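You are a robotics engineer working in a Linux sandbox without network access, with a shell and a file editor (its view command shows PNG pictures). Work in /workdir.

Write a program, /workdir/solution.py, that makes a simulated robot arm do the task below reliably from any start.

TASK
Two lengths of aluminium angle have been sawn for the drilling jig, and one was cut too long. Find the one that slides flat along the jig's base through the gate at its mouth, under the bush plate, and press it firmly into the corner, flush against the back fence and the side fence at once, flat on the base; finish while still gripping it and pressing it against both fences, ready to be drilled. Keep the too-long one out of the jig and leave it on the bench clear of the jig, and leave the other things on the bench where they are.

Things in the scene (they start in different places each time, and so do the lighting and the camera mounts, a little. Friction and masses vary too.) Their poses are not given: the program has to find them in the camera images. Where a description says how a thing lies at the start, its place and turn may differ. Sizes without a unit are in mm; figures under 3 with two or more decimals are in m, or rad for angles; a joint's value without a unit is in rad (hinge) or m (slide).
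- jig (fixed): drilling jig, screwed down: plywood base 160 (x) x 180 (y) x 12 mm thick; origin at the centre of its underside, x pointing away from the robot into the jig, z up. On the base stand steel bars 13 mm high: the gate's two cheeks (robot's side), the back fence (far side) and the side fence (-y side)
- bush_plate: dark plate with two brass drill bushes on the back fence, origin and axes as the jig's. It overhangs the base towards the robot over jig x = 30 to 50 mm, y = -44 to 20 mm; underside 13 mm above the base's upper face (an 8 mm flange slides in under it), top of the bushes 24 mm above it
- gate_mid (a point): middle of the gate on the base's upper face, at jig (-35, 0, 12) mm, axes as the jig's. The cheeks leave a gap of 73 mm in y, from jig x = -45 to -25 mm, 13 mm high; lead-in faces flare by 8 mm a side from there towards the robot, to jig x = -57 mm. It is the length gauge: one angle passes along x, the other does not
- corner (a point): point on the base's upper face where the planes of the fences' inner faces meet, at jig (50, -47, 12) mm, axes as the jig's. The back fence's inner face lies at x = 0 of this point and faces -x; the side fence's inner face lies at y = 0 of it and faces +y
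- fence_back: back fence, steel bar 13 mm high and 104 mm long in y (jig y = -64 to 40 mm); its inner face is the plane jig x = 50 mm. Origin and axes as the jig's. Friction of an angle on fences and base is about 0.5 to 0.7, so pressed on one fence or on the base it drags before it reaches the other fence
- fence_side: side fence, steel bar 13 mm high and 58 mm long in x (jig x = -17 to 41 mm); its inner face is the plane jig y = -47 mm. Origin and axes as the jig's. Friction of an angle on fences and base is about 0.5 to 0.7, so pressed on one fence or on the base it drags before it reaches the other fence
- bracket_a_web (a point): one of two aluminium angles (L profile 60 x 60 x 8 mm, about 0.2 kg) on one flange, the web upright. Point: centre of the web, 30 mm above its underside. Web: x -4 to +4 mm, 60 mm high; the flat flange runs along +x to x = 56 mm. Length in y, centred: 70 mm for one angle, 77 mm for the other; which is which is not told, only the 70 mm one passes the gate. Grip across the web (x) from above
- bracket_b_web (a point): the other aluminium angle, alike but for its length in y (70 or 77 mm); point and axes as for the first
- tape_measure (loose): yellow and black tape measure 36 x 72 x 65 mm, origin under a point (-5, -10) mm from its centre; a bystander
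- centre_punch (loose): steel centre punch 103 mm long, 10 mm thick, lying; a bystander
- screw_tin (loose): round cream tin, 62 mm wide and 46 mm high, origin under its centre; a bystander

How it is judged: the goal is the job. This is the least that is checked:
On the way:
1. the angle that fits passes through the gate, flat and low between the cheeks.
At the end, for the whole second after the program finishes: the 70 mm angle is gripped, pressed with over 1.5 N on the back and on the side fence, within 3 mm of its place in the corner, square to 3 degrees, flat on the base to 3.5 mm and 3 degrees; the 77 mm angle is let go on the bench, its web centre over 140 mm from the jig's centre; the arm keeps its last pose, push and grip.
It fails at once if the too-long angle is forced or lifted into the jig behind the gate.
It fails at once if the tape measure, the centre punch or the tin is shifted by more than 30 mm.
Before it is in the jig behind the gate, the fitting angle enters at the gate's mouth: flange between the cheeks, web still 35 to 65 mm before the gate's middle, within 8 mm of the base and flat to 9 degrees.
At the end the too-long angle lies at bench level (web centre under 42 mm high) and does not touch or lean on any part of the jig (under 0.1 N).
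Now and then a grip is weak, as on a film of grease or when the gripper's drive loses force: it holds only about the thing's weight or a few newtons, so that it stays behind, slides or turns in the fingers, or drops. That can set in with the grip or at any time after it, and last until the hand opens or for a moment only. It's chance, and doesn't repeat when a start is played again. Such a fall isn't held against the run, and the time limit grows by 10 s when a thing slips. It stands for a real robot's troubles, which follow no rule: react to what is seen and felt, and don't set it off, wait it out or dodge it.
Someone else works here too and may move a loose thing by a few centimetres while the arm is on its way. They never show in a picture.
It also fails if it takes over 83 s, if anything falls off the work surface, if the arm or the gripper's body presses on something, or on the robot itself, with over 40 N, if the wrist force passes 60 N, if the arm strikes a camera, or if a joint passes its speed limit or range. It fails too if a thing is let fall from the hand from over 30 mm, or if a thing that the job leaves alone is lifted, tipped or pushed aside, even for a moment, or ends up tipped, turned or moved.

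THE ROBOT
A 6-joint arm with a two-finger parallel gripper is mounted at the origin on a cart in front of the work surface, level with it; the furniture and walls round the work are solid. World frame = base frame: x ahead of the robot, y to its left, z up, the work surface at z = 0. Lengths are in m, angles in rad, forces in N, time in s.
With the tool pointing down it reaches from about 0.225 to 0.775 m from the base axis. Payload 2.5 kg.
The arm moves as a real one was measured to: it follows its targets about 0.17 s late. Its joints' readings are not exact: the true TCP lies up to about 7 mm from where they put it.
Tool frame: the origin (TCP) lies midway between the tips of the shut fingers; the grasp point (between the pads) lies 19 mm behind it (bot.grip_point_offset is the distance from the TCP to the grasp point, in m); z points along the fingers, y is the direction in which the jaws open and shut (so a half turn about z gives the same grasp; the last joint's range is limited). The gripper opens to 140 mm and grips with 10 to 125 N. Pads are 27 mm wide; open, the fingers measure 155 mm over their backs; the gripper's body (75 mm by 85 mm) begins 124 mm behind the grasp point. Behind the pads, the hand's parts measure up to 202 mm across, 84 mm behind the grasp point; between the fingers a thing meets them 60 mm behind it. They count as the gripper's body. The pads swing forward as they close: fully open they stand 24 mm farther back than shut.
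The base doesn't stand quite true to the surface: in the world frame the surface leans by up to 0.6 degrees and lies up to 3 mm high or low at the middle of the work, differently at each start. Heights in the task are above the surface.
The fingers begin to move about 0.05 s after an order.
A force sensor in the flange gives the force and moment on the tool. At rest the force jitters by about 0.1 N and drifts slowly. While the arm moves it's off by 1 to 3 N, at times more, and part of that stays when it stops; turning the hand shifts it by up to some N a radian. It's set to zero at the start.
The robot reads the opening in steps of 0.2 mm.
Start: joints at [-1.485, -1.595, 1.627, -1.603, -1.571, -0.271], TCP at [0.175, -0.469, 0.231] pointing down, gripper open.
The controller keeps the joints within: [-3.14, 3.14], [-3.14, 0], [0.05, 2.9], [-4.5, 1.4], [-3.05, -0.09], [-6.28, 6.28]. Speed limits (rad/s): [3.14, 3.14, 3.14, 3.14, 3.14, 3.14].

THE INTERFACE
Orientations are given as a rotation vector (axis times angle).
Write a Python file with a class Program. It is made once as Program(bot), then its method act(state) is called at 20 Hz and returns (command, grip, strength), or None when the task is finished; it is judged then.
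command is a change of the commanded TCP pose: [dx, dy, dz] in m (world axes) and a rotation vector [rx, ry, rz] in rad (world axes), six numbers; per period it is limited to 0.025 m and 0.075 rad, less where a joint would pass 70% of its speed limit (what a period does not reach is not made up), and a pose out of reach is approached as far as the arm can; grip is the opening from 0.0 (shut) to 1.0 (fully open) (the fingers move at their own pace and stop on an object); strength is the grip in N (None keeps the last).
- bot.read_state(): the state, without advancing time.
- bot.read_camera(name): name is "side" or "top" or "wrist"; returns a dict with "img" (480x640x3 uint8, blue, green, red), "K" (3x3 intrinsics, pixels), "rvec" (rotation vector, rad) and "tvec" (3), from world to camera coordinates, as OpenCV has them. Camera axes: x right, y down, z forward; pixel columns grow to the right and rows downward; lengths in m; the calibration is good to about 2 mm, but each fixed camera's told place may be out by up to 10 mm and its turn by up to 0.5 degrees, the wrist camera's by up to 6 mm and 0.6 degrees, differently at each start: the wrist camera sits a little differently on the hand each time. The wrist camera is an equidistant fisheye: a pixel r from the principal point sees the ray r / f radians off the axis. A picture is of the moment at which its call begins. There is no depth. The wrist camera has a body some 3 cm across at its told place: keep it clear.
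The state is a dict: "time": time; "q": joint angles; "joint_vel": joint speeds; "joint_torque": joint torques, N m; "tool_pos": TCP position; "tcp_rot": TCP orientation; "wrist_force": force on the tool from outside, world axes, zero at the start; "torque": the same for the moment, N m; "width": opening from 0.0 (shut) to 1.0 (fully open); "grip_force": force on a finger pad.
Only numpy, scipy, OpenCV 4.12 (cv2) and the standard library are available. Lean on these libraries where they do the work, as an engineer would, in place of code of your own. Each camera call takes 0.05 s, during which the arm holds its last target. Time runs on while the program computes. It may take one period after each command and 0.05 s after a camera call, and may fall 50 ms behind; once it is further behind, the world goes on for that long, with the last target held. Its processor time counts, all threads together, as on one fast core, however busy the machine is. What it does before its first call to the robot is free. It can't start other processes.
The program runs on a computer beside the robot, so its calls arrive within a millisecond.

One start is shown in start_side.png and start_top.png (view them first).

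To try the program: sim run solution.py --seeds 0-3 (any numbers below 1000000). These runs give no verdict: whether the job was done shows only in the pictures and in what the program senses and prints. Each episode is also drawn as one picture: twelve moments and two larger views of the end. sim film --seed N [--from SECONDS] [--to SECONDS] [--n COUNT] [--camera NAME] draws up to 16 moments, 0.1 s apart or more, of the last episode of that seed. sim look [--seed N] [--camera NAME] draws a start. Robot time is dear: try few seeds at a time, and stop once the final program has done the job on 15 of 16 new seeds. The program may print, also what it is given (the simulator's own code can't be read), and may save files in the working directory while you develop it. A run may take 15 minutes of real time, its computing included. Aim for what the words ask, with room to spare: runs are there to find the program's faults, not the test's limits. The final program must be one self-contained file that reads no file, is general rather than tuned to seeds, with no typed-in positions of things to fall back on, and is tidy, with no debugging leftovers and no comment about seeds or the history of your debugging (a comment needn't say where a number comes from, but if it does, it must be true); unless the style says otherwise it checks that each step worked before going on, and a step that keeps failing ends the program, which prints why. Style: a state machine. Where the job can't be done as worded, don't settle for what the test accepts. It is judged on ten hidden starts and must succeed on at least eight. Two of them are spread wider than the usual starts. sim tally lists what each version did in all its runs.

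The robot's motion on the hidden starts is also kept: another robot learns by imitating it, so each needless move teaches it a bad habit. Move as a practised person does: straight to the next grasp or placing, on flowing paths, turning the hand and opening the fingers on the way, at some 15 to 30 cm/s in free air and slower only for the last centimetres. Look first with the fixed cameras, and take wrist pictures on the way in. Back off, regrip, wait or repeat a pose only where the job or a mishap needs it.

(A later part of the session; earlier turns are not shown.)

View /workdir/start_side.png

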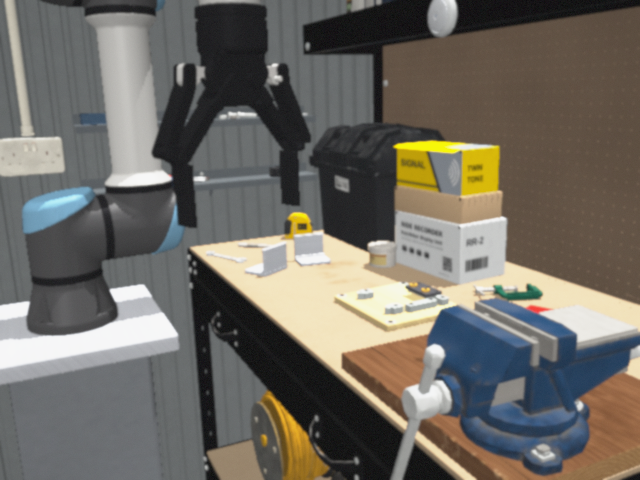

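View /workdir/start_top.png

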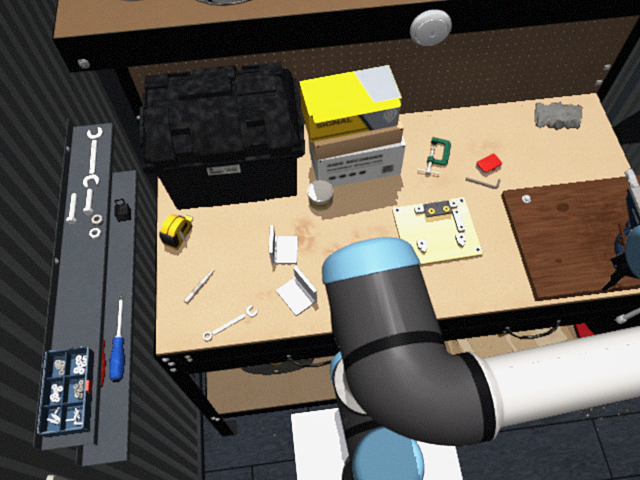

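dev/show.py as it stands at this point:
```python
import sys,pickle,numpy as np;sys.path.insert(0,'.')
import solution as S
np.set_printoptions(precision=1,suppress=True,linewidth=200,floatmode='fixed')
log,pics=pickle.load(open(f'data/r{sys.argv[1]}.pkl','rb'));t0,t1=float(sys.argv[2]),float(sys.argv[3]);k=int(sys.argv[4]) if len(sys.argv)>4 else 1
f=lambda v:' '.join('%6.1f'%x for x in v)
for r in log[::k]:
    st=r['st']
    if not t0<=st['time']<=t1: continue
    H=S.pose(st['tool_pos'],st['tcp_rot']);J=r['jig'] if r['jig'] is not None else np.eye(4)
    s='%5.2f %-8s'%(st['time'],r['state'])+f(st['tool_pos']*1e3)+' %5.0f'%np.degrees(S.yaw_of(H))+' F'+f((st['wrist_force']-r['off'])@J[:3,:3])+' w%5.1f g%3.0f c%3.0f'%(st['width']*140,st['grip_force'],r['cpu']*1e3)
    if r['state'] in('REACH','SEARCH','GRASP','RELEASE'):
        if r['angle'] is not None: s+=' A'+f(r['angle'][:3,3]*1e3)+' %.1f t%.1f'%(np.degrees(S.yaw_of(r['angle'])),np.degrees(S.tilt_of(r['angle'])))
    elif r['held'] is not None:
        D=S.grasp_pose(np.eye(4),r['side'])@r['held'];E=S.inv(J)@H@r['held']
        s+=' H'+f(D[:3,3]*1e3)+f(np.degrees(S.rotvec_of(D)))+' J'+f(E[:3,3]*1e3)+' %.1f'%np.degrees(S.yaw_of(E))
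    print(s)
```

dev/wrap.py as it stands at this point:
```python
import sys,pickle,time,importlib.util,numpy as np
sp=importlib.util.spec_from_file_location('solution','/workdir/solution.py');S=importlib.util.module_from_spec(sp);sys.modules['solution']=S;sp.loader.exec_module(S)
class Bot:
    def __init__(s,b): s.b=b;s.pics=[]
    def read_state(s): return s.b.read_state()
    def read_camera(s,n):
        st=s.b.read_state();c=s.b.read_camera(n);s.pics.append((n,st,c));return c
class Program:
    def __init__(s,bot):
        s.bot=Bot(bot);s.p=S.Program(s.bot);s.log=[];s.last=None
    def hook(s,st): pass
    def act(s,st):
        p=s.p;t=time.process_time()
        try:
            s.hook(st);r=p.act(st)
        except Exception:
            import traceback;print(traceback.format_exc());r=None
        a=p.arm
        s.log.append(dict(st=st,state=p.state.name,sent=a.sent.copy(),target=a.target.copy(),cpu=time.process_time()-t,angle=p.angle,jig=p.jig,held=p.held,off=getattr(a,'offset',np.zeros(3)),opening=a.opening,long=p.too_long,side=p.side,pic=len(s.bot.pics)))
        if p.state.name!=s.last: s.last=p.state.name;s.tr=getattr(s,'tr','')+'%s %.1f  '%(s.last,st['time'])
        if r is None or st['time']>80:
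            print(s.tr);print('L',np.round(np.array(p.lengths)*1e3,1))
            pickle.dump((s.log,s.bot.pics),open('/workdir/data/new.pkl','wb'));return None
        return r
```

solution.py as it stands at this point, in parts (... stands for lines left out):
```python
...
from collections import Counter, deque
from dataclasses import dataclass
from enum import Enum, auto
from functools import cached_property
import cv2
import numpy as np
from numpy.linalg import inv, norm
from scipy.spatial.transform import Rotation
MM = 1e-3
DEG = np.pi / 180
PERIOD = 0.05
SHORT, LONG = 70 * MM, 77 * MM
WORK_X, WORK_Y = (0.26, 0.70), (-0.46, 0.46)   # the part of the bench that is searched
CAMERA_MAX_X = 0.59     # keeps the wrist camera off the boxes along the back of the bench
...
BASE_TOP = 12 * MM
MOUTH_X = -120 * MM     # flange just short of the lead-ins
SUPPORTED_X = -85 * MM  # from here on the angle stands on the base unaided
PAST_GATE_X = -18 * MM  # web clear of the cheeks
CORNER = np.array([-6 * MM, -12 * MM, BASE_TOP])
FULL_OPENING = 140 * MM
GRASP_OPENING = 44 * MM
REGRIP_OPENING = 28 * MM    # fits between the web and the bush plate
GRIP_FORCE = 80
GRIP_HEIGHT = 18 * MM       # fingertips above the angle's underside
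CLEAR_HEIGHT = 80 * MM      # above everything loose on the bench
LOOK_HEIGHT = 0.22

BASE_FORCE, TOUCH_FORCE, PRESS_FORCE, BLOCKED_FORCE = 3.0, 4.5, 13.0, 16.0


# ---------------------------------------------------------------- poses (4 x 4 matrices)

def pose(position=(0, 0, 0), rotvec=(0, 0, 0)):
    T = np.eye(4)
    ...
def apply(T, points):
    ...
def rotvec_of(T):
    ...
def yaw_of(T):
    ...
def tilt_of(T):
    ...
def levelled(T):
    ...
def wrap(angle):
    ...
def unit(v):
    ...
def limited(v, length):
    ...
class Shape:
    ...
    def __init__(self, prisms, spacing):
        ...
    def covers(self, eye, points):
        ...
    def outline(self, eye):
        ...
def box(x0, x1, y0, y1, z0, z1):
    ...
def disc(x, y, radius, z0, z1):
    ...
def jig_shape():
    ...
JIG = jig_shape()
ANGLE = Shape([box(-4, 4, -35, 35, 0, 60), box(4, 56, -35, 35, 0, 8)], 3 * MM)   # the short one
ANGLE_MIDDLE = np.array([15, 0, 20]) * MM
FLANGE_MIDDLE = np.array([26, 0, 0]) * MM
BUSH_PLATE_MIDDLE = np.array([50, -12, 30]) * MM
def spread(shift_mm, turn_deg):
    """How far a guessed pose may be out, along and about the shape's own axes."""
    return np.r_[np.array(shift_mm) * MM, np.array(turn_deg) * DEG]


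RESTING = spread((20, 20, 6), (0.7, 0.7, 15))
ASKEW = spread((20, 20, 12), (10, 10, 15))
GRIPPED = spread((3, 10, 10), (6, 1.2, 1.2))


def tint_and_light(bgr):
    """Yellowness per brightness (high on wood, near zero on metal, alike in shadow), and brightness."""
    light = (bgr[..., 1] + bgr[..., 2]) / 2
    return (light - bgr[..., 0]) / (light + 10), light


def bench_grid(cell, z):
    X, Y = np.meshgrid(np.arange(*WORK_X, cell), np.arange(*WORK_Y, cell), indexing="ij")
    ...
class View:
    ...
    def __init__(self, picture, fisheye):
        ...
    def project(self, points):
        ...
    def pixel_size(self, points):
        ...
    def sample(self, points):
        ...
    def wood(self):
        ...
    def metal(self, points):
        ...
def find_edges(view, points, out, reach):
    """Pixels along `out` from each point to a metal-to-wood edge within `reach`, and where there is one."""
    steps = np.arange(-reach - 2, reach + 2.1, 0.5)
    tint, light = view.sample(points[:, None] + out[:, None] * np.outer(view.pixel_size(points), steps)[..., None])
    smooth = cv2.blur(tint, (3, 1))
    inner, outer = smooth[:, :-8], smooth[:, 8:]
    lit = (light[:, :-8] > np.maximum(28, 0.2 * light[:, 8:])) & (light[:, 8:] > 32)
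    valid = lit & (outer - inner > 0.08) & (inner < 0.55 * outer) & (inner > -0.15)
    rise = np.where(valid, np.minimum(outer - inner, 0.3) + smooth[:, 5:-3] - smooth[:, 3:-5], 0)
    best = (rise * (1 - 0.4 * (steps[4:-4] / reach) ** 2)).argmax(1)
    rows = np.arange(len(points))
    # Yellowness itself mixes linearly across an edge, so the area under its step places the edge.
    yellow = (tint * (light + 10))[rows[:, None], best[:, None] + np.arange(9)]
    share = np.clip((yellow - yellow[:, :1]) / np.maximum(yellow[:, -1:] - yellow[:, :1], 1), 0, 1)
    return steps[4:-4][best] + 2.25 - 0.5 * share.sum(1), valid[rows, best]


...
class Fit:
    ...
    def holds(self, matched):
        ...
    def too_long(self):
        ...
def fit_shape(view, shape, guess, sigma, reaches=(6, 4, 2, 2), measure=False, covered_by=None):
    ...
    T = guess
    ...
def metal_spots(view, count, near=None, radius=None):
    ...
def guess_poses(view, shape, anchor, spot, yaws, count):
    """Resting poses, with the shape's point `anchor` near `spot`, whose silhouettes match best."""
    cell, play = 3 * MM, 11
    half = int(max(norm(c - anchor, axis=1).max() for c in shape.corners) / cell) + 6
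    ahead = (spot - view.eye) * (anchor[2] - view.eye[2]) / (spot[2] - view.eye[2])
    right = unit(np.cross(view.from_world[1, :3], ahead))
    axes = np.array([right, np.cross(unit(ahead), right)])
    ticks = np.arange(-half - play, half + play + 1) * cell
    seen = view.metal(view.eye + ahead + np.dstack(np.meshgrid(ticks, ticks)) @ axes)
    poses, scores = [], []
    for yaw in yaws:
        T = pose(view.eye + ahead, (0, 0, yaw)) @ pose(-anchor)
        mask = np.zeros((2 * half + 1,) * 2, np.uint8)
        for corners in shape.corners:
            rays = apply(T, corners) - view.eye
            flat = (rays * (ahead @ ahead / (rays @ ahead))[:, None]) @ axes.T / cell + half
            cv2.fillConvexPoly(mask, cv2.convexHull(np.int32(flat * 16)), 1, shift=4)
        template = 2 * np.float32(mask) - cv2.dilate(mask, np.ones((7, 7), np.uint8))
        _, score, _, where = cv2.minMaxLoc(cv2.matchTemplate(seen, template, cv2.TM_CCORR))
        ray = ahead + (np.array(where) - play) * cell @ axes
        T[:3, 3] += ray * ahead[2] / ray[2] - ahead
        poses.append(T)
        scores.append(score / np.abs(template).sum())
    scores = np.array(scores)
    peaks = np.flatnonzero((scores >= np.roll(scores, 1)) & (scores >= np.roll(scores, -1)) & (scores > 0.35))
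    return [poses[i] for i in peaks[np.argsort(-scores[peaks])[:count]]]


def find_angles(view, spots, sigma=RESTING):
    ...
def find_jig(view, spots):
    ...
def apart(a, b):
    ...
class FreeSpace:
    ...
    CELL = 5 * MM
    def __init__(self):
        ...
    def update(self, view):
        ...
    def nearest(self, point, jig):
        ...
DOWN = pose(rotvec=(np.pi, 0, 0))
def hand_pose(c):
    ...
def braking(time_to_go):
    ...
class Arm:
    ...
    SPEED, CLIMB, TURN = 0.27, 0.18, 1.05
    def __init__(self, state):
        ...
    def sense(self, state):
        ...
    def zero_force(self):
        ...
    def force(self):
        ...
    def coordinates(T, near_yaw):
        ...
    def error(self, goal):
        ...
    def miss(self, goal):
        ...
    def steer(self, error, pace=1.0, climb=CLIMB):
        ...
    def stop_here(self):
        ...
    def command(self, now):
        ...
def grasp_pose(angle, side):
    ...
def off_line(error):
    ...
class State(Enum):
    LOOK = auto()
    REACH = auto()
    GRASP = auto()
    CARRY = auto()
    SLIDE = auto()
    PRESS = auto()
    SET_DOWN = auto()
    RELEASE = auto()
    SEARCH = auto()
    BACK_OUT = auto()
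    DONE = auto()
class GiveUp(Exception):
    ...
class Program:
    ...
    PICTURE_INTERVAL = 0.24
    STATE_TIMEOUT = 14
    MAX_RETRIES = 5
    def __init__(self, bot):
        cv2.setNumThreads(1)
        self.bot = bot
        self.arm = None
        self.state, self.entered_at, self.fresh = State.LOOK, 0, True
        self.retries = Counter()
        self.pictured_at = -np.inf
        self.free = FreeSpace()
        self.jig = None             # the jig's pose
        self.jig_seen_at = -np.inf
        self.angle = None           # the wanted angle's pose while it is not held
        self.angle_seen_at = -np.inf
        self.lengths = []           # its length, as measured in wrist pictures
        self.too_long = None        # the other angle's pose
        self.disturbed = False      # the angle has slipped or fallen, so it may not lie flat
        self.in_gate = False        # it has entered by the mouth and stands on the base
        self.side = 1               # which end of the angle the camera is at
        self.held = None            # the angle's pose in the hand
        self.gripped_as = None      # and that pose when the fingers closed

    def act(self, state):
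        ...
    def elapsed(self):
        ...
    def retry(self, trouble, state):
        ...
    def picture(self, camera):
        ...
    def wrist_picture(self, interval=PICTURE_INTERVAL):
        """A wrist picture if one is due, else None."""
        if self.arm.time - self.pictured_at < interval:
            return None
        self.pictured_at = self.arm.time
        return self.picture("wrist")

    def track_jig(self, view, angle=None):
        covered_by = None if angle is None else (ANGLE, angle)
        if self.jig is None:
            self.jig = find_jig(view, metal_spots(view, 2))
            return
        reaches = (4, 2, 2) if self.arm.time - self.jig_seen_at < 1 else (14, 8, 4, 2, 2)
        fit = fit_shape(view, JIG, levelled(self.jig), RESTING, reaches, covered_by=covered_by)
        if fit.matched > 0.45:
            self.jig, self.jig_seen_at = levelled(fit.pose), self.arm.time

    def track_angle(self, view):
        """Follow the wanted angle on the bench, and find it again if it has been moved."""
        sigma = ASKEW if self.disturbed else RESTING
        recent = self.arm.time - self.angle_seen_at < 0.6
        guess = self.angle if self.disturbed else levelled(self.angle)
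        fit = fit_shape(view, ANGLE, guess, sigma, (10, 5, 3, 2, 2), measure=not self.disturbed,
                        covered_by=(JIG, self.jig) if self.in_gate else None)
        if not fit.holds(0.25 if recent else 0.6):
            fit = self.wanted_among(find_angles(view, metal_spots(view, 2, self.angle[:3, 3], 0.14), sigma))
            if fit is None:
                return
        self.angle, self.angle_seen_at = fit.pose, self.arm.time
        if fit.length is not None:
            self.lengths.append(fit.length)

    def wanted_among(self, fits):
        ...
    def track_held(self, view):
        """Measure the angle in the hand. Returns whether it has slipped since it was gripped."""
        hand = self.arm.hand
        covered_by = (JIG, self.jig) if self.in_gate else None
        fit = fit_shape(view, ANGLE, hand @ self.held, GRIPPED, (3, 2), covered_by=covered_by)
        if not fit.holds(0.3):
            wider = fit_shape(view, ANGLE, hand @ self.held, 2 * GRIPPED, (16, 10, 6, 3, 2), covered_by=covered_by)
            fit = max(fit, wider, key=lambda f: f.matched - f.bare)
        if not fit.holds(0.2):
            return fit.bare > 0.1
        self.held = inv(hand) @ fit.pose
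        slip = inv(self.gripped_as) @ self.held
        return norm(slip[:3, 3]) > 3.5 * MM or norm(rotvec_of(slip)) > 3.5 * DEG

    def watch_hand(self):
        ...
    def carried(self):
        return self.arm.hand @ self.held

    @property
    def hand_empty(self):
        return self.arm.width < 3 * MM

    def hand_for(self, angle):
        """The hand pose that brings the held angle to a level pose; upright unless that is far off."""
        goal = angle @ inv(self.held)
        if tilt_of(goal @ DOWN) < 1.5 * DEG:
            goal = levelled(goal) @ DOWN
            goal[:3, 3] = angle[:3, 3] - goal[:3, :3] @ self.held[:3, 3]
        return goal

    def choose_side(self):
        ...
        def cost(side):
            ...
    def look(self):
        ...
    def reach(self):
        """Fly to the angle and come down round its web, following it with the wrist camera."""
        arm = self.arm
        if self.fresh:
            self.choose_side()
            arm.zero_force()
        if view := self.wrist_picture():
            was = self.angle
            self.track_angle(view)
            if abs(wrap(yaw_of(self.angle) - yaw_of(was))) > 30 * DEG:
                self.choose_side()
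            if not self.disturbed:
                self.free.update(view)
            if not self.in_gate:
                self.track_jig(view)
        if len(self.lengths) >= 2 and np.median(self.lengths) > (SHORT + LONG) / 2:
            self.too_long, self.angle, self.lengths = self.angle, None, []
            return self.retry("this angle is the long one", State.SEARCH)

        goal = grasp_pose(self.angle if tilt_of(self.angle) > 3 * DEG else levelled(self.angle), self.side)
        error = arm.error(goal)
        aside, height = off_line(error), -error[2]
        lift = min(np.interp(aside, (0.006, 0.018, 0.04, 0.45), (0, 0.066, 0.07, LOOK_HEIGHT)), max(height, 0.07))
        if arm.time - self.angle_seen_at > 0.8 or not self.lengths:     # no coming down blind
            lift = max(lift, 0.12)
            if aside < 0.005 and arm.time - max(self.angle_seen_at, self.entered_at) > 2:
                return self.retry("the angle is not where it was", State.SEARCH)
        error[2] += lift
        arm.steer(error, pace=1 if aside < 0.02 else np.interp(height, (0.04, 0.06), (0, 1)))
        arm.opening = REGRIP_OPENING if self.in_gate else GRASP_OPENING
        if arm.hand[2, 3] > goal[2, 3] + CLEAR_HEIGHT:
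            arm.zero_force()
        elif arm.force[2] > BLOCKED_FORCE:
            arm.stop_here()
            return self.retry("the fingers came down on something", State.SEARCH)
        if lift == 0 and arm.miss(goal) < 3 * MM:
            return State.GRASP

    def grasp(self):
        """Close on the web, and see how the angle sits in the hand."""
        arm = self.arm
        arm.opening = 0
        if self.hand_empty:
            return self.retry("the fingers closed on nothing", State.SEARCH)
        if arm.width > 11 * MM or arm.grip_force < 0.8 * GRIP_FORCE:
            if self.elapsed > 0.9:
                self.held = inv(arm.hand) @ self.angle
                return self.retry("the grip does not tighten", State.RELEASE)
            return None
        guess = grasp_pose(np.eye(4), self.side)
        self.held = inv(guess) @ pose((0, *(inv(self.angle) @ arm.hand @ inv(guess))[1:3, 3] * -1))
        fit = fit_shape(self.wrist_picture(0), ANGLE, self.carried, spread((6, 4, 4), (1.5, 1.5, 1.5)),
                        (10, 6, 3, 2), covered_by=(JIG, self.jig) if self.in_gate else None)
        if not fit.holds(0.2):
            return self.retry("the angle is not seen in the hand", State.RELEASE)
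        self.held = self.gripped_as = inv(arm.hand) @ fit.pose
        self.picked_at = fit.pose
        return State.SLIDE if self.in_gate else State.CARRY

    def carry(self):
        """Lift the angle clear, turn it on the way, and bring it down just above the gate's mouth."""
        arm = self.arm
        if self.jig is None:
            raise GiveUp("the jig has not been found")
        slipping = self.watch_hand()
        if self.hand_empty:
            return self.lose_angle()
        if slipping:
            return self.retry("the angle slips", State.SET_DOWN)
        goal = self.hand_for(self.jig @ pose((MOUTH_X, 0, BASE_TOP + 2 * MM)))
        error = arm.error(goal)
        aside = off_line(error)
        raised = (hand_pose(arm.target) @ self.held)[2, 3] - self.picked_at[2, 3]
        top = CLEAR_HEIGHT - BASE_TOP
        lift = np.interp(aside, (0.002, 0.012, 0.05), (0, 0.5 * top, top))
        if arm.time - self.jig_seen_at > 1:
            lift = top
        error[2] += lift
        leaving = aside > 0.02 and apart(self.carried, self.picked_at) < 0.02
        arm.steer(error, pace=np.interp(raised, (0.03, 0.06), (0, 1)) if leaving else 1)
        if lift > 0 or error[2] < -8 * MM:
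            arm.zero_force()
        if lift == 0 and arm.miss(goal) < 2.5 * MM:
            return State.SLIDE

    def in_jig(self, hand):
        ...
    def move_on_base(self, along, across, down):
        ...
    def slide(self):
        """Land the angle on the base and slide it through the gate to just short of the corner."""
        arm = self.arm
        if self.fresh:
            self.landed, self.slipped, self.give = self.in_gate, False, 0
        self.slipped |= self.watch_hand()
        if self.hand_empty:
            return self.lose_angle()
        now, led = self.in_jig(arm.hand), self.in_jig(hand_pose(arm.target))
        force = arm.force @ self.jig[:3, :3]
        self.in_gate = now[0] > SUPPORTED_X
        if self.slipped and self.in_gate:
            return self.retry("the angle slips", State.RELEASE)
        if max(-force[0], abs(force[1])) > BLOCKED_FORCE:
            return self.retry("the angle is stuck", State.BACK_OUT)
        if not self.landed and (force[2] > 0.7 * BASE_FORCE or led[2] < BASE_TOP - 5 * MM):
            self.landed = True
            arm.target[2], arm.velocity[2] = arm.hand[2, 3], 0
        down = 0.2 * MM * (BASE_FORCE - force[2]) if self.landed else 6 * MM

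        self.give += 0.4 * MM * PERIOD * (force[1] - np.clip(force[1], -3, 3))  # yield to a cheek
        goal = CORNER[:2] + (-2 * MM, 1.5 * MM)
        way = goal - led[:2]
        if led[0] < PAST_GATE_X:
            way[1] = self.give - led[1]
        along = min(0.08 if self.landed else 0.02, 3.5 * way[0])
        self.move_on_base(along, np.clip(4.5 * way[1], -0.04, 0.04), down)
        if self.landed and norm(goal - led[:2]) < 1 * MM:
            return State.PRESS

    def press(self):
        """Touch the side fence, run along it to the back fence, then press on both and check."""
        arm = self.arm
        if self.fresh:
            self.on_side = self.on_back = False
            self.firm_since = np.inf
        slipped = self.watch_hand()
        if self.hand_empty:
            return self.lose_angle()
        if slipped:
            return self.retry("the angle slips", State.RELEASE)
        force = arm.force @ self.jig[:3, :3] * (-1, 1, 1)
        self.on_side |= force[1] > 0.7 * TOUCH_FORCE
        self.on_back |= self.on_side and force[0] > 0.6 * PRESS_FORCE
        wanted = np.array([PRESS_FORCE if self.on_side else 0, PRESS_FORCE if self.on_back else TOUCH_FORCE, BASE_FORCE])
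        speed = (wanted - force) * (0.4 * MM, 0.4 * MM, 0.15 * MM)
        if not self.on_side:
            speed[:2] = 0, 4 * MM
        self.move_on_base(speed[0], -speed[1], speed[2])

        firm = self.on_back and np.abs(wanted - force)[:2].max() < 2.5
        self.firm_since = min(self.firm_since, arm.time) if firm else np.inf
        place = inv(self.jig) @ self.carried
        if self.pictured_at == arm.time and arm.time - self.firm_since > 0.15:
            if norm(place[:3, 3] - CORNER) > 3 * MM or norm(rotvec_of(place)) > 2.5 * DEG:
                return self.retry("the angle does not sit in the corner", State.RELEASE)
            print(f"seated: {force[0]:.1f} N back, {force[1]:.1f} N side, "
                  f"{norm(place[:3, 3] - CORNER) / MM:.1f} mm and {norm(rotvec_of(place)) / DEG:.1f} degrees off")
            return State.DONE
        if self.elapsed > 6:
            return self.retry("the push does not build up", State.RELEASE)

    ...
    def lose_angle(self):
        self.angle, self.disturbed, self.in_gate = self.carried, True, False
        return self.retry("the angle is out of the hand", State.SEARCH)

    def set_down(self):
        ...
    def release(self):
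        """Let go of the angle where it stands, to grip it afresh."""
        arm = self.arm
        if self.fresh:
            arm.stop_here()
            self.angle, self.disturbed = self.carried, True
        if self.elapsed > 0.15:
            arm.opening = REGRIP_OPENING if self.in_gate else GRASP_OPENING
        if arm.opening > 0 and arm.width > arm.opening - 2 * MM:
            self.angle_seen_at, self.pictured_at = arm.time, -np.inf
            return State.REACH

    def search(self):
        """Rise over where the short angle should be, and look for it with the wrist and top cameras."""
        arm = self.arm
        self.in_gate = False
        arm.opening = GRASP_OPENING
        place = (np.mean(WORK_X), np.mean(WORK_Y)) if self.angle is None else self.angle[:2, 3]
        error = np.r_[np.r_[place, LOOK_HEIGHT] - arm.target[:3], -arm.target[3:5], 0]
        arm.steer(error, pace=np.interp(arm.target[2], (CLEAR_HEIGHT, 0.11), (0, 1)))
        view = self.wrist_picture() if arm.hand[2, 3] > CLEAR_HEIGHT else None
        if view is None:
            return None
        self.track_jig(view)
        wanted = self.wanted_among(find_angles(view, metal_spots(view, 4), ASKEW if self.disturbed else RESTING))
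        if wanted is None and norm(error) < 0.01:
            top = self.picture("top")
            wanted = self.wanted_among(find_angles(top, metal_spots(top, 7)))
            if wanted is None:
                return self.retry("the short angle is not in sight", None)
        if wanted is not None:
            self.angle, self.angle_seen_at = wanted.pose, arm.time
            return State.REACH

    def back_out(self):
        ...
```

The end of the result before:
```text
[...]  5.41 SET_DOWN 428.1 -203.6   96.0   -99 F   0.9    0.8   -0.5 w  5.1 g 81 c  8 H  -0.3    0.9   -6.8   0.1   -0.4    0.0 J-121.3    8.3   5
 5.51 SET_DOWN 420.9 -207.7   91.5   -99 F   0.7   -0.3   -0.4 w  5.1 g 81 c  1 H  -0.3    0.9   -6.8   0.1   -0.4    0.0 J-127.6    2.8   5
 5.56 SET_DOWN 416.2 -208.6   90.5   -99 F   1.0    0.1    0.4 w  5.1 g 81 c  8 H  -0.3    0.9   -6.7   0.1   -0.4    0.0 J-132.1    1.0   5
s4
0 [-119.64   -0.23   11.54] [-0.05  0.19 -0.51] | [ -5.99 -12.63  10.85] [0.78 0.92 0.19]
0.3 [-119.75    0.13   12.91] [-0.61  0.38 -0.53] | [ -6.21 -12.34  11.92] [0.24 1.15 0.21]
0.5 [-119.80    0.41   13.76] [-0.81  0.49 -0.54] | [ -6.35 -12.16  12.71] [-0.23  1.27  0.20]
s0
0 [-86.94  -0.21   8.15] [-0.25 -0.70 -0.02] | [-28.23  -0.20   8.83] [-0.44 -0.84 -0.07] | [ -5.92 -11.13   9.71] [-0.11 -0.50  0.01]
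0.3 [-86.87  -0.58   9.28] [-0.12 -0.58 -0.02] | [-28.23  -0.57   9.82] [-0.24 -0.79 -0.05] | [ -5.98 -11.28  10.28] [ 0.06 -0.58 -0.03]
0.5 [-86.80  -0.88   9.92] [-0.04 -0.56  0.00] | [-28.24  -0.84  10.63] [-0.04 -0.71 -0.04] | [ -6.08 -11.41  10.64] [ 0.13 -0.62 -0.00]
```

```bash
cd /workdir; python3 - <<'E'
s=open('solution.py').read()
def R(a,b,n=1):
    global s
    assert s.count(a)==n,(a,s.count(a))
    s=s.replace(a,b)
R("""    return steps[4:-4][best] + 2.25 - 0.5 * share.sum(1), valid[rows, best]""","""    return steps[4:-4][best] + 2.25 - 0.5 * share.sum(1) + EDGE_BIAS, valid[rows, best]""")
R("""GRIPPED = spread((3, 10, 10), (6, 1.2, 1.2))
""","""GRIPPED = spread((3, 10, 10), (6, 1.2, 1.2))
EDGE_BIAS = 0.3     # pixels by which metal looks smaller than it is
""")
R("""    peaks = np.flatnonzero((scores >= np.roll(scores, 1)) & (scores >= np.roll(scores, -1)) & (scores > 0.35))""",
"""    good = scores > max(0.35, 0.8 * scores.max())
    peaks = np.flatnonzero(good & (scores >= np.roll(scores, 1)) & (scores >= np.roll(scores, -1)))""")
R("self.jig, self.jig_seen_at = levelled(fit.pose), self.arm.time","self.jig, self.jig_seen_at = fit.pose, self.arm.time")
R("self.in_gate = False        # it has entered by the mouth and stands on the base","self.entered = False        # it has gone in by the gate's mouth")
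R("""        self.gripped_as = None      # and that pose when the fingers closed
""","""        self.gripped_as = None      # and that pose when the fingers closed
        self.picked_at = None       # where it then stood
""")
R("""    def track_jig(self, view, angle=None):""","""    def fit_angle(self, view, guess, sigma, reaches, measure=False):
        return fit_shape(view, ANGLE, guess, sigma, reaches, measure, None if self.jig is None else (JIG, self.jig))

    def track_jig(self, view, angle=None):""")
R("""fit_shape(view, ANGLE, guess, sigma, (10, 5, 3, 2, 2), measure=not self.disturbed,
                        covered_by=(JIG, self.jig) if self.in_gate else None)""","self.fit_angle(view, guess, sigma, (10, 5, 3, 2, 2), measure=not self.disturbed)")
R("""        hand = self.arm.hand
        covered_by = (JIG, self.jig) if self.in_gate else None
        fit = fit_shape(view, ANGLE, hand @ self.held, GRIPPED, (3, 2), covered_by=covered_by)""","""        fit = self.fit_angle(view, self.carried, GRIPPED, (3, 2))""")
R("fit_shape(view, ANGLE, hand @ self.held, 2 * GRIPPED, (16, 10, 6, 3, 2), covered_by=covered_by)","self.fit_angle(view, self.carried, 2 * GRIPPED, (16, 10, 6, 3, 2))")
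R("self.held = inv(hand) @ fit.pose","self.held = inv(self.arm.hand) @ fit.pose")
R("""    def hand_for(self, angle):""","""    def on_base(self, angle):
        \"\"\"Whether an angle stands squarely on the jig's base, in the gate or behind it.\"\"\"
        if self.jig is None:
            return False
        place = inv(self.jig) @ angle
        x, y, z = place[:3, 3]
        return (SUPPORTED_X - 5 * MM < x < 10 * MM and abs(y) < 25 * MM and z < BASE_TOP + 7 * MM
                and norm(rotvec_of(place)) < 12 * DEG)

    def opening_for(self, angle):
        return REGRIP_OPENING if self.on_base(angle) else GRASP_OPENING

    def hand_for(self, angle):""")
R("< 1.5 * DEG:\n            goal","< 2.5 * DEG:\n            goal")
R("brings the held angle to a level pose; upright unless that is far off","brings the held angle to a pose; upright, unless the angle hangs askew")
R("""            if not self.in_gate:
                self.track_jig(view)""","""            self.track_jig(view, self.angle)""")
R("arm.opening = REGRIP_OPENING if self.in_gate else GRASP_OPENING","arm.opening = self.opening_for(self.angle)",2)
R("""        guess = grasp_pose(np.eye(4), self.side)
        self.held = inv(guess) @ pose((0, *(inv(self.angle) @ arm.hand @ inv(guess))[1:3, 3] * -1))
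        fit = fit_shape(self.wrist_picture(0), ANGLE, self.carried, spread((6, 4, 4), (1.5, 1.5, 1.5)),
                        (10, 6, 3, 2), covered_by=(JIG, self.jig) if self.in_gate else None)
""","""        fit = self.fit_angle(self.wrist_picture(0), self.angle, spread((8, 4, 4), (1.5, 1.5, 1.5)), (16, 10, 6, 3, 2))
""")
R("""        arm.opening = 0
        if self.hand_empty:""","""        arm.opening = 0
        self.held = inv(arm.hand) @ self.angle
        if self.hand_empty:""")
R("""            if self.elapsed > 0.9:
                self.held = inv(arm.hand) @ self.angle
                return self.retry("the grip does not tighten", State.RELEASE)
            return None""","""            return self.retry("the grip does not tighten", State.RELEASE) if self.elapsed > 0.8 else None""")
R("""        return State.SLIDE if self.in_gate else State.CARRY""","""        if self.on_base(fit.pose):
            return State.SLIDE if self.entered else State.BACK_OUT
        self.entered = False
        return State.CARRY""")
R("""        if lift > 0 or error[2] < -8 * MM:
            arm.zero_force()
        if lift == 0 and arm.miss(goal) < 2.5 * MM:""","""        if arm.hand[2, 3] > goal[2, 3] + 4 * MM or lift > 0:
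            arm.zero_force()
        elif arm.miss(goal) < 2.5 * MM or arm.force[2] > TOUCH_FORCE:""")
R("self.landed, self.slipped, self.give = self.in_gate, False, 0","self.landed, self.slipped, self.give = self.entered, False, 0")
R("""        self.in_gate = now[0] > SUPPORTED_X
        if self.slipped and self.in_gate:""","""        self.entered |= now[0] > SUPPORTED_X
        if self.slipped and self.entered:""")
R("led[2] < BASE_TOP - 5 * MM","led[2] < BASE_TOP - 7 * MM")
R("if self.landed else 6 * MM","if self.landed else 7 * MM")
R("self.angle, self.disturbed, self.in_gate = self.carried, True, False","self.angle, self.disturbed = self.carried, True")
R("""        self.in_gate = False
        arm.opening = GRASP_OPENING""","""        arm.opening = max(arm.opening, REGRIP_OPENING)""")
R("""            self.in_gate = False
            return State.CARRY""","""            self.entered = False
            return State.CARRY""")
R("BASE_FORCE, TOUCH_FORCE, PRESS_FORCE, BLOCKED_FORCE = 3.0, 4.5, 13.0, 16.0","BASE_FORCE, TOUCH_FORCE, PRESS_FORCE, BLOCKED_FORCE = 3.0, 5.0, 14.0, 18.0")
R("force[1] > 0.7 * TOUCH_FORCE","force[1] > 0.8 * TOUCH_FORCE")
R("(0.4 * MM, 0.4 * MM, 0.15 * MM)","(0.4 * MM, 0.4 * MM, 0.2 * MM)")
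R("""            if norm(place[:3, 3] - CORNER) > 3 * MM or norm(rotvec_of(place)) > 2.5 * DEG:""","""            off, turned = place[:3, 3] - CORNER, norm(rotvec_of(place))
            if norm(off[:2]) > 2.5 * MM or off[2] > 3 * MM or turned > 2.5 * DEG:""")
R("""{norm(place[:3, 3] - CORNER) / MM:.1f} mm and {norm(rotvec_of(place)) / DEG:.1f} degrees off""","""{norm(off[:2]) / MM:.1f} mm and {turned / DEG:.1f} degrees off""")
open('solution.py','w').write(s)
s=open('dev/wrap.py').read()
R("""        p=s.p;t=time.process_time()
""","""        p=s.p;t=time.process_time()
        if hasattr(s,'end'):
            s.hold.append((st['wrist_force']-p.arm.offset)@p.jig[:3,:3])
            if st['time']<s.end+1.1: return np.zeros(6),0,None
            print('hold',np.round(s.hold[1],1),np.round(np.mean(s.hold[-4:],0),1),'g',round(st['grip_force']));return None
""")
R("""open('/workdir/data/new.pkl','wb'));return None""","""open(fn:='/workdir/data/n%d.pkl'%time.time_ns(),'wb'));print('FILE',fn)
            if p.state.name!='DONE': return None
            s.end=s.bot.read_state()['time'];s.hold=[];return np.zeros(6),0,None""")
open('dev/wrap.py','w').write(s)
E
cat > dev/go.sh <<'E'
#!/bin/bash
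# usage: go.sh prog seeds...
cd /workdir; p=$1; shift
one(){ o=$(sim run $1 --seeds $2); f=$(echo "$o" | awk '/FILE/{print $2}'); [ -n "$f" ] && mv $f data/r$2.pkl; echo "$o" | grep -v -e '^1 run' -e 'printed:' -e FILE | sed 's/peaks (.*): //'; }
export -f one
printf '%s\n' "$@" | xargs -P 3 -I{} bash -c "one $p {}"
E
grep -n in_gate solution.py; time dev/go.sh dev/wrap.py 1 2 5
```

```text
seed 1: ran (13.99 s, 0.29 s of it while the program computed)
  {'wrist_N': 20.89, 'joint_speed': 0.24}
    seated: 13.5 N back, 13.2 N side, 0.7 mm and 0.8 degrees off
    REACH 0.0  GRASP 3.5  CARRY 3.8  SLIDE 5.9  PRESS 8.5  DONE 11.5  
    L [66.8 66.6 66.9 67.5 68.3 69.3 69.6 69.5 69.3 69.8 69.9 69.8]
    hold [-13.6  13.3   6. ] [-13.5  13.4   6. ] g 80
seed 1 drawn, picture: /workdir/pics/film_32_1.png
seed 5: ran (14.89 s, 0.24 s of it while the program computed)
  {'wrist_N': 19.7, 'joint_speed': 0.36}
    seated: 13.1 N back, 12.8 N side, 0.8 mm and 2.1 degrees off
    REACH 0.0  GRASP 4.1  CARRY 4.4  SLIDE 7.0  PRESS 9.3  DONE 12.4  
    L [69.3 69.3 69.4 69.4 69.  69.8 69.4 69.3 69.3 69.2 69.6 69.8 69.5 69.8
     69.6 69.5 69.4]
    hold [-13.1  13.2   6.2] [-13.4  13.3   6.2] g 81
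seed 5 drawn, picture: /workdir/pics/film_33_5.png
seed 2: ran (15.67 s, 0.12 s of it while the program computed)
  {'wrist_N': 20.41, 'joint_speed': 0.29}; upsets: ['bracket_b was moved 19 mm at 2.5 s']
    seated: 12.6 N back, 13.1 N side, 0.5 mm and 0.8 degrees off
    REACH 0.0  GRASP 3.7  CARRY 4.0  SLIDE 8.0  PRESS 10.4  DONE 13.2  
    L [69.8 69.6 69.2 69.3 69.6 69.8 69.5 69.5 69.7 70.3 72.6 71.7 70.9 70.3
     70.2]
    hold [-13.1  13.6   6.4] [-13.4  13.5   6.5] g 80
seed 2 drawn, picture: /workdir/pics/film_34_2.png

real	1m6.930s
user	0m0.096s
sys	0m0.033s
```

```bash
cd /workdir; python3 dev/show.py 2 2 8.3 3; python3 dev/show.py 5 3.6 13 3
```

View /workdir/pics/film_33_5.png

```text
 2.12 REACH    403.2  -94.0  194.3    21 F   0.3    0.8   -0.4 w 43.9 g  0 c  1 A 513.1   83.2    4.6 152.0 t0.5
 2.27 REACH    424.8  -60.1  178.7    29 F   0.8   -0.3   -0.0 w 43.9 g  0 c 15 A 514.6   83.2    4.8 152.0 t0.6
 2.48 REACH    452.6  -15.8  157.2    39 F  -0.5   -0.9    0.1 w 43.9 g  0 c  1 A 514.6   83.2    4.8 152.0 t0.6
 2.67 REACH    481.0   27.5  134.2    49 F  -1.0    0.1   -0.1 w 43.9 g  0 c  1 A 531.8   74.6   -2.0 151.6 t0.4
 2.88 REACH    509.9   55.8  109.6    56 F  -0.1   -0.1   -0.4 w 43.9 g  0 c  1 A 532.9   73.6    1.2 151.5 t0.6
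 3.02 REACH    523.8   66.7   94.1    59 F   0.5   -0.9    0.5 w 43.9 g  0 c 15 A 533.1   73.3    1.9 151.4 t0.2
 3.23 REACH    531.6   72.2   66.2    61 F   0.2   -1.3    0.2 w 43.9 g  0 c  1 A 533.1   73.3    1.9 151.4 t0.2
 3.42 REACH    532.9   73.2   40.6    61 F  -0.0   -1.2    0.9 w 43.9 g  0 c  1 A 532.9   73.4    2.3 151.2 t0.2
 3.62 REACH    532.8   73.4   26.1    61 F   0.1   -1.4    0.1 w 43.9 g  0 c  1 A 532.7   73.4    2.5 151.2 t0.3
 3.77 GRASP    532.7   73.4   22.0    61 F  -0.6   -0.7    0.5 w 43.9 g  0 c  1 A 532.7   73.4    2.5 151.2 t0.3
 3.92 GRASP    532.6   73.4   20.8    61 F  -1.1   -0.8    3.0 w  9.2 g  2 c  0 A 532.7   73.4    2.5 151.2 t0.3
 4.12 CARRY    532.4   73.4   21.7    61 F  -0.0   -0.3   -4.7 w  6.0 g 79 c  1 H  -0.4   -0.5    0.8  -0.6   -0.1   -0.3 J -67.2  312.2   -3.1 160.1
 4.33 CARRY    532.7   73.4   39.7    61 F   1.0    0.1   -1.0 w  6.0 g 79 c  1 H  -0.5   -0.6    1.0  -0.6   -0.1   -0.3 J -66.8  312.3   15.0 160.1
 4.47 CARRY    532.4   72.0   62.8    61 F  -0.3    0.9    1.4 w  6.0 g 79 c 15 H  -0.4   -0.6    0.9  -0.8   -0.2   -0.2 J -66.7  311.1   38.0 159.8
 4.67 CARRY    527.9   59.0   86.6    57 F   0.4   -0.5    0.6 w  6.0 g 79 c  1 H  -0.4   -0.6    0.9  -0.8   -0.2   -0.2 J -68.9  297.6   61.8 155.6
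 4.88 CARRY    521.0   38.8   99.6    47 F   0.6    0.1   -0.2 w  6.0 g 79 c  1 H  -0.4   -0.5    0.6  -0.7   -0.2   -0.3 J -72.3  276.5   74.7 146.0
 5.08 CARRY    513.4   16.5  104.1    35 F   0.4   -0.2   -0.1 w  6.0 g 79 c  1 H  -0.4   -0.4    0.5  -0.8   -0.2   -0.4 J -76.8  254.1   80.7 134.6
 5.22 CARRY    507.8    0.6  104.5    26 F   0.2    0.2   -0.2 w  6.0 g 79 c 11 H  -0.4   -0.4    0.6  -0.7   -0.2   -0.4 J -77.5  237.5   82.0 125.5
 5.42 CARRY    500.4  -20.5  104.1    14 F  -0.0    0.5    0.3 w  6.0 g 79 c  1 H  -0.4   -0.4    0.6  -0.7   -0.2   -0.4 J -81.2  215.3   81.8 113.8
 5.62 CARRY    492.7  -42.3  103.6     2 F   0.4   -0.1    0.3 w  6.0 g 79 c  1 H  -0.5   -0.5    0.8  -0.8   -0.2   -0.4 J -84.7  191.4   81.0 101.8
 5.83 CARRY    484.7  -64.8  103.7   -10 F   0.2   -0.7   -0.0 w  6.0 g 79 c  1 H  -0.5   -0.5    0.7  -0.9   -0.2   -0.4 J -88.3  167.0   81.0 89.3
 5.97 CARRY    478.9  -80.5  103.8   -19 F  -0.3    0.4   -0.4 w  6.0 g 79 c 12 H  -0.5   -0.5    0.7  -0.9   -0.2   -0.3 J -91.3  149.9   80.9 80.4
 6.17 CARRY    471.3 -101.4  103.8   -31 F   0.4    0.7    0.1 w  6.0 g 79 c  1 H  -0.5   -0.5    0.7  -0.9   -0.2   -0.3 J -95.4  127.9   81.0 68.7
 6.38 CARRY    463.5 -122.8  103.6   -43 F  -0.1    0.5   -0.2 w  6.0 g 79 c  1 H  -0.5   -0.5    0.8  -0.9   -0.1   -0.3 J-100.2  104.2   81.6 56.8
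 6.58 CARRY    455.4 -144.8  103.4   -55 F   0.3   -1.0   -0.7 w  6.0 g 79 c  1 H  -0.5   -0.6    0.9  -0.8   -0.1   -0.3 J-105.1   80.2   81.8 44.2
 6.72 CARRY    449.9 -160.1  103.3   -64 F   0.1    0.7   -0.1 w  6.0 g 79 c 12 H  -0.5   -0.6    0.9  -0.9   -0.1   -0.3 J-108.9   63.4   80.8 35.3
 6.92 CARRY    442.7 -180.3  103.5   -76 F   0.1   -0.1    0.8 w  6.0 g 79 c  1 H  -0.5   -0.6    0.9  -0.9   -0.1   -0.3 J-112.8   42.2   81.1 23.6
 7.12 CARRY    436.3 -199.8   99.6   -87 F   0.5    0.1    0.5 w  6.0 g 79 c  1 H  -0.5   -0.6    1.1  -0.8    0.0   -0.3 J-117.1   21.1   79.0 12.3
 7.33 CARRY    432.3 -212.5   84.2   -95 F  -1.0   -0.3   -0.4 w  6.0 g 79 c  1 H  -0.5   -0.5    0.7  -1.0   -0.0   -0.3 J-120.0    7.1   63.9 4.6
 7.47 CARRY    431.7 -217.3   68.3   -98 F   0.2   -0.4   -0.2 w  6.0 g 79 c 11 H  -0.6   -0.6    0.8  -0.9    0.0   -0.3 J-120.4    1.9   48.4 1.6
 7.67 CARRY    431.6 -219.3   48.7   -99 F   0.4    0.0   -0.3 w  6.0 g 79 c  1 H  -0.6   -0.6    0.8  -0.9    0.0   -0.3 J-120.3    0.1   28.9 0.2
 7.88 CARRY    431.8 -219.4   37.7   -99 F  -0.2   -0.1    0.2 w  6.0 g 79 c  1 H  -0.7   -0.6    1.3  -0.6    0.1   -0.3 J-120.4    0.0   18.1 -0.1
 8.07 SLIDE    432.0 -219.4   34.0   -99 F  -0.4    0.4    0.9 w  6.0 g 79 c  1 H  -0.6   -0.6    1.1  -0.6    0.0   -0.3 J-120.3    0.1   14.0 -0.1
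 8.22 SLIDE    434.0 -219.7   33.0   -99 F  -0.4    0.0    0.2 w  6.0 g 79 c 12 H  -0.6   -0.7    1.1  -0.7   -0.1   -0.3 J-118.3    0.0   12.9 -0.0
 3.68 REACH    499.4  168.5   49.1    54 F  -0.3    0.4   -0.9 w 43.9 g  0 c  1 A 499.4  169.4    5.3 -36.4 t0.1
 3.83 REACH    499.4  169.1   35.1    54 F  -0.1   -0.3   -1.4 w 43.9 g  0 c 15 A 499.3  169.2    4.4 -36.4 t0.2
 4.03 REACH    499.3  169.3   25.8    54 F   0.1   -0.1   -0.3 w 43.9 g  0 c  1 A 499.3  169.2    4.4 -36.4 t0.2
 4.23 GRASP    499.2  169.2   22.9    54 F  -0.6   -0.1   -0.4 w 34.0 g  0 c  1 A 499.3  169.2    4.5 -36.4 t0.2
 4.38 CARRY    499.5  169.3   22.8    54 F  -0.2   -0.0    1.7 w  5.8 g 80 c 11 H   1.0   -0.4   -0.8  -0.0    0.0   -0.3 J -99.4  318.8   -1.7 -31.6
 4.58 CARRY    498.9  169.2   26.3    54 F   0.8   -0.1   -3.4 w  5.8 g 80 c  1 H   1.0   -0.4   -0.8  -0.0    0.0   -0.3 J-100.0  318.8    1.8 -31.6
 4.78 CARRY    499.0  169.2   47.9    54 F  -0.8   -0.5   -0.8 w  5.8 g 80 c  1 H   0.9   -0.3   -0.8   0.1    0.2   -0.3 J-101.2  318.0   25.1 -31.3
 4.98 CARRY    498.7  163.1   77.0    55 F   0.3    0.5    0.9 w  5.8 g 80 c  1 H   0.8   -0.3   -0.5  -0.2    0.2   -0.3 J-101.0  312.1   54.6 -29.9
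 5.13 CARRY    495.2  141.2   91.0    58 F   0.7   -1.0    0.6 w  5.8 g 80 c 12 H   0.8   -0.3   -0.2  -0.4    0.3   -0.5 J-102.3  290.1   69.0 -26.7
 5.33 CARRY    488.7   97.6  100.0    63 F   0.1   -0.1   -0.8 w  5.8 g 80 c  1 H   0.8   -0.3   -0.2  -0.4    0.3   -0.5 J-104.7  246.2   78.2 -22.2
 5.53 CARRY    480.6   45.5  102.4    68 F   0.3    0.8   -0.4 w  5.8 g 80 c  1 H   1.0   -0.4   -0.9  -1.1    0.3   -0.5 J-107.7  193.4   80.1 -17.5
 5.73 CARRY    472.1   -9.7  103.2    73 F   0.1   -0.2    0.6 w  5.8 g 80 c  1 H   0.8   -0.3   -0.4  -0.4    0.1   -0.4 J-111.1  137.9   81.6 -12.4
 5.88 CARRY    466.0  -49.5  103.1    76 F   0.0   -1.0   -0.0 w  5.8 g 80 c 18 H   0.9   -0.4   -1.5   0.5    0.1   -0.5 J-110.9  100.0   79.3 -9.2
 6.08 CARRY    458.2  -96.9  103.5    81 F   0.5   -0.2   -0.1 w  5.8 g 80 c  1 H   0.9   -0.4   -1.5   0.5    0.1   -0.5 J-114.6   52.2   80.1 -4.9
 6.28 CARRY    452.3 -129.0   97.0    84 F  -0.3    0.4    1.1 w  5.8 g 80 c  1 H   1.0   -0.4   -1.6   0.7    0.0   -0.4 J-117.4   20.5   75.0 -1.9
 6.48 CARRY    449.1 -144.4   75.4    85 F   0.5   -0.2   -0.6 w  5.8 g 80 c  1 H   1.0   -0.4   -1.6   0.6    0.0   -0.2 J-118.9    5.2   54.1 -0.3
 6.63 CARRY    448.3 -148.1   57.6    85 F   0.1    0.3   -0.3 w  5.8 g 80 c 12 H   0.8   -0.3   -0.9   0.1    0.1   -0.3 J-119.7    1.5   37.6 -0.2
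 6.83 CARRY    447.9 -149.1   42.2    85 F   0.2   -0.1   -0.5 w  5.8 g 80 c  1 H   0.8   -0.3   -0.9   0.1    0.1   -0.3 J-120.1    0.4   22.2 -0.1
 7.03 SLIDE    447.9 -149.3   35.5    85 F  -0.1   -0.0    0.0 w  5.8 g 80 c  1 H   0.8   -0.2   -0.8   0.1    0.1   -0.4 J-120.2    0.1   15.5 -0.1
 7.23 SLIDE    449.0 -149.4   33.7    86 F  -0.3   -0.1    0.0 w  5.8 g 80 c  1 H   0.8   -0.2   -0.5  -0.0    0.2   -0.4 J-119.3    0.0   13.6 -0.1
 7.38 SLIDE    451.7 -149.6   32.6    86 F  -0.3    0.1    1.4 w  5.8 g 80 c 11 H   0.8   -0.2   -0.6  -0.1    0.2   -0.5 J-116.5    0.1   12.7 -0.1
 7.58 SLIDE    456.1 -150.3   32.0    86 F  -2.8    0.0    8.2 w  5.8 g 81 c  1 H   0.8   -0.2   -0.6  -0.1    0.2   -0.5 J-112.0   -0.2   12.1 -0.1
 7.78 SLIDE    466.6 -151.0   32.4    86 F  -1.2   -0.0    2.4 w  5.8 g 80 c  0 H   0.9   -0.4   -0.3  -0.5    0.0   -0.5 J-101.3   -0.3   12.6 -0.2
 7.98 SLIDE    482.4 -152.2   32.6    86 F  -0.5    0.2    1.0 w  5.8 g 80 c  1 H   0.8   -0.2   -0.3  -0.3    0.1   -0.5 J -85.6   -0.3   12.2 -0.0
 8.13 SLIDE    494.5 -153.1   32.7    86 F  -0.3    0.5    1.1 w  5.8 g 80 c 11 H   0.9   -0.4   -0.8  -0.1    0.1   -0.5 J -73.6   -0.3   12.6 0.0
 8.33 SLIDE    510.1 -154.3   32.8    86 F  -0.4    0.5    1.7 w  5.8 g 80 c  1 H   0.9   -0.4   -0.8  -0.1    0.1   -0.5 J -58.0   -0.2   12.5 -0.0
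 8.53 SLIDE    525.7 -155.5   32.8    86 F  -1.3    0.4    2.0 w  5.8 g 80 c  1 H   0.9   -0.3   -0.8  -0.1    0.1   -0.5 J -42.1   -0.3   11.6 0.1
 8.73 SLIDE    541.4 -156.8   32.9    86 F  -0.2    0.2    2.1 w  5.8 g 80 c  1 H   0.9   -0.4   -0.9  -0.0    0.2   -0.5 J -26.6   -0.3   12.1 0.1
 8.88 SLIDE    549.4 -158.4   32.9    86 F  -0.5    0.9    3.0 w  5.8 g 80 c 11 H   0.8   -0.3   -0.4  -0.5    0.1   -0.5 J -18.5   -1.1   12.6 0.1
 9.08 SLIDE    554.7 -163.4   32.9    86 F  -0.7    0.9    3.4 w  5.8 g 80 c  1 H   0.8   -0.3   -0.4  -0.5    0.1   -0.5 J -12.8   -5.7   12.6 0.1
 9.28 SLIDE    557.1 -166.6   32.9    86 F  -0.7    0.9    3.3 w  5.8 g 80 c  1 H   0.9   -0.4   -0.7  -0.2    0.0   -0.5 J -10.0   -8.8   12.2 0.1
 9.48 PRESS    558.1 -167.9   32.9    86 F  -0.8    0.8    3.4 w  5.8 g 80 c  1 H   0.9   -0.5   -1.7   0.5    0.1   -0.4 J  -8.9  -10.1   11.3 0.1
 9.63 PRESS    558.2 -168.5   33.0    85 F  -0.1    0.8    2.9 w  5.8 g 80 c 16 H   1.0   -0.5   -2.0   0.7    0.0   -0.4 J  -8.7  -10.7   11.0 0.1
 9.83 PRESS    558.2 -169.3   33.0    85 F  -0.2    0.9    3.1 w  5.8 g 80 c  1 H   1.0   -0.5   -2.0   0.7    0.0   -0.4 J  -8.6  -11.5   11.0 0.1
10.03 PRESS    558.1 -170.1   32.9    85 F  -0.0    0.9    2.7 w  5.8 g 80 c  1 H   1.0   -0.5   -2.0   0.8    0.0   -0.3 J  -8.6  -12.3   11.0 0.1
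10.23 PRESS    558.1 -170.3   33.0    85 F  -0.9    5.7    5.4 w  5.8 g 80 c  1 H   1.0   -0.5   -2.3   0.9   -0.1   -0.3 J  -8.6  -12.5   10.7 0.1
10.38 PRESS    558.2 -170.5   33.0    85 F  -2.8    8.3    7.5 w  5.8 g 81 c 15 H   1.1   -0.4   -2.5   1.2   -0.1   -0.3 J  -8.5  -12.5   10.5 0.1
10.58 PRESS    558.8 -170.5   33.1    85 F  -3.3    8.0    6.6 w  5.8 g 81 c  1 H   1.1   -0.4   -2.5   1.2   -0.1   -0.3 J  -7.8  -12.5   10.6 0.0
10.78 PRESS    559.6 -170.5   33.1    85 F  -2.2    6.4    5.0 w  5.8 g 80 c  1 H   1.0   -0.4   -2.7   1.5   -0.0   -0.4 J  -7.1  -12.4   10.4 -0.0
10.98 PRESS    560.5 -170.5   33.2    85 F  -2.0    5.5    3.7 w  5.8 g 80 c  0 H   1.0   -0.5   -2.7   1.4   -0.0   -0.3 J  -6.2  -12.4   10.5 0.0
11.13 PRESS    560.8 -170.5   33.2    85 F  -7.9    6.2    8.1 w  5.8 g 81 c 19 H   0.9   -0.5   -2.6   1.3    0.1   -0.3 J  -6.0  -12.4   10.5 0.0
11.33 PRESS    561.0 -170.5   33.2    85 F -13.5    6.7   11.9 w  5.8 g 81 c  1 H   0.9   -0.5   -2.6   1.3    0.1   -0.3 J  -5.8  -12.4   10.6 0.0
11.53 PRESS    561.1 -170.7   33.4    85 F -14.7    8.6   11.7 w  5.8 g 81 c  1 H   0.8   -0.5   -2.5   1.2    0.1   -0.3 J  -5.9  -12.5   10.9 0.0
11.73 PRESS    561.1 -170.8   33.5    85 F -12.8   10.1    9.0 w  5.8 g 81 c  1 H   0.7   -0.5   -2.5   1.1    0.3   -0.3 J  -6.0  -12.6   11.1 0.0
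11.88 PRESS    561.1 -170.9   33.6    85 F -12.4   10.9    7.6 w  5.8 g 81 c 18 H   0.7   -0.3   -2.8   1.6    0.3   -0.3 J  -6.0  -12.6   10.9 0.0
12.08 PRESS    561.1 -171.0   33.7    85 F -12.2   11.9    6.5 w  5.8 g 81 c  1 H   0.7   -0.3   -2.8   1.6    0.3   -0.3 J  -6.0  -12.7   11.0 0.0
12.28 PRESS    561.2 -171.1   33.8    85 F -12.6   12.5    6.2 w  5.8 g 81 c  1 H   0.7   -0.3   -2.9   1.8    0.3   -0.3 J  -5.9  -12.7   10.9 0.1
```

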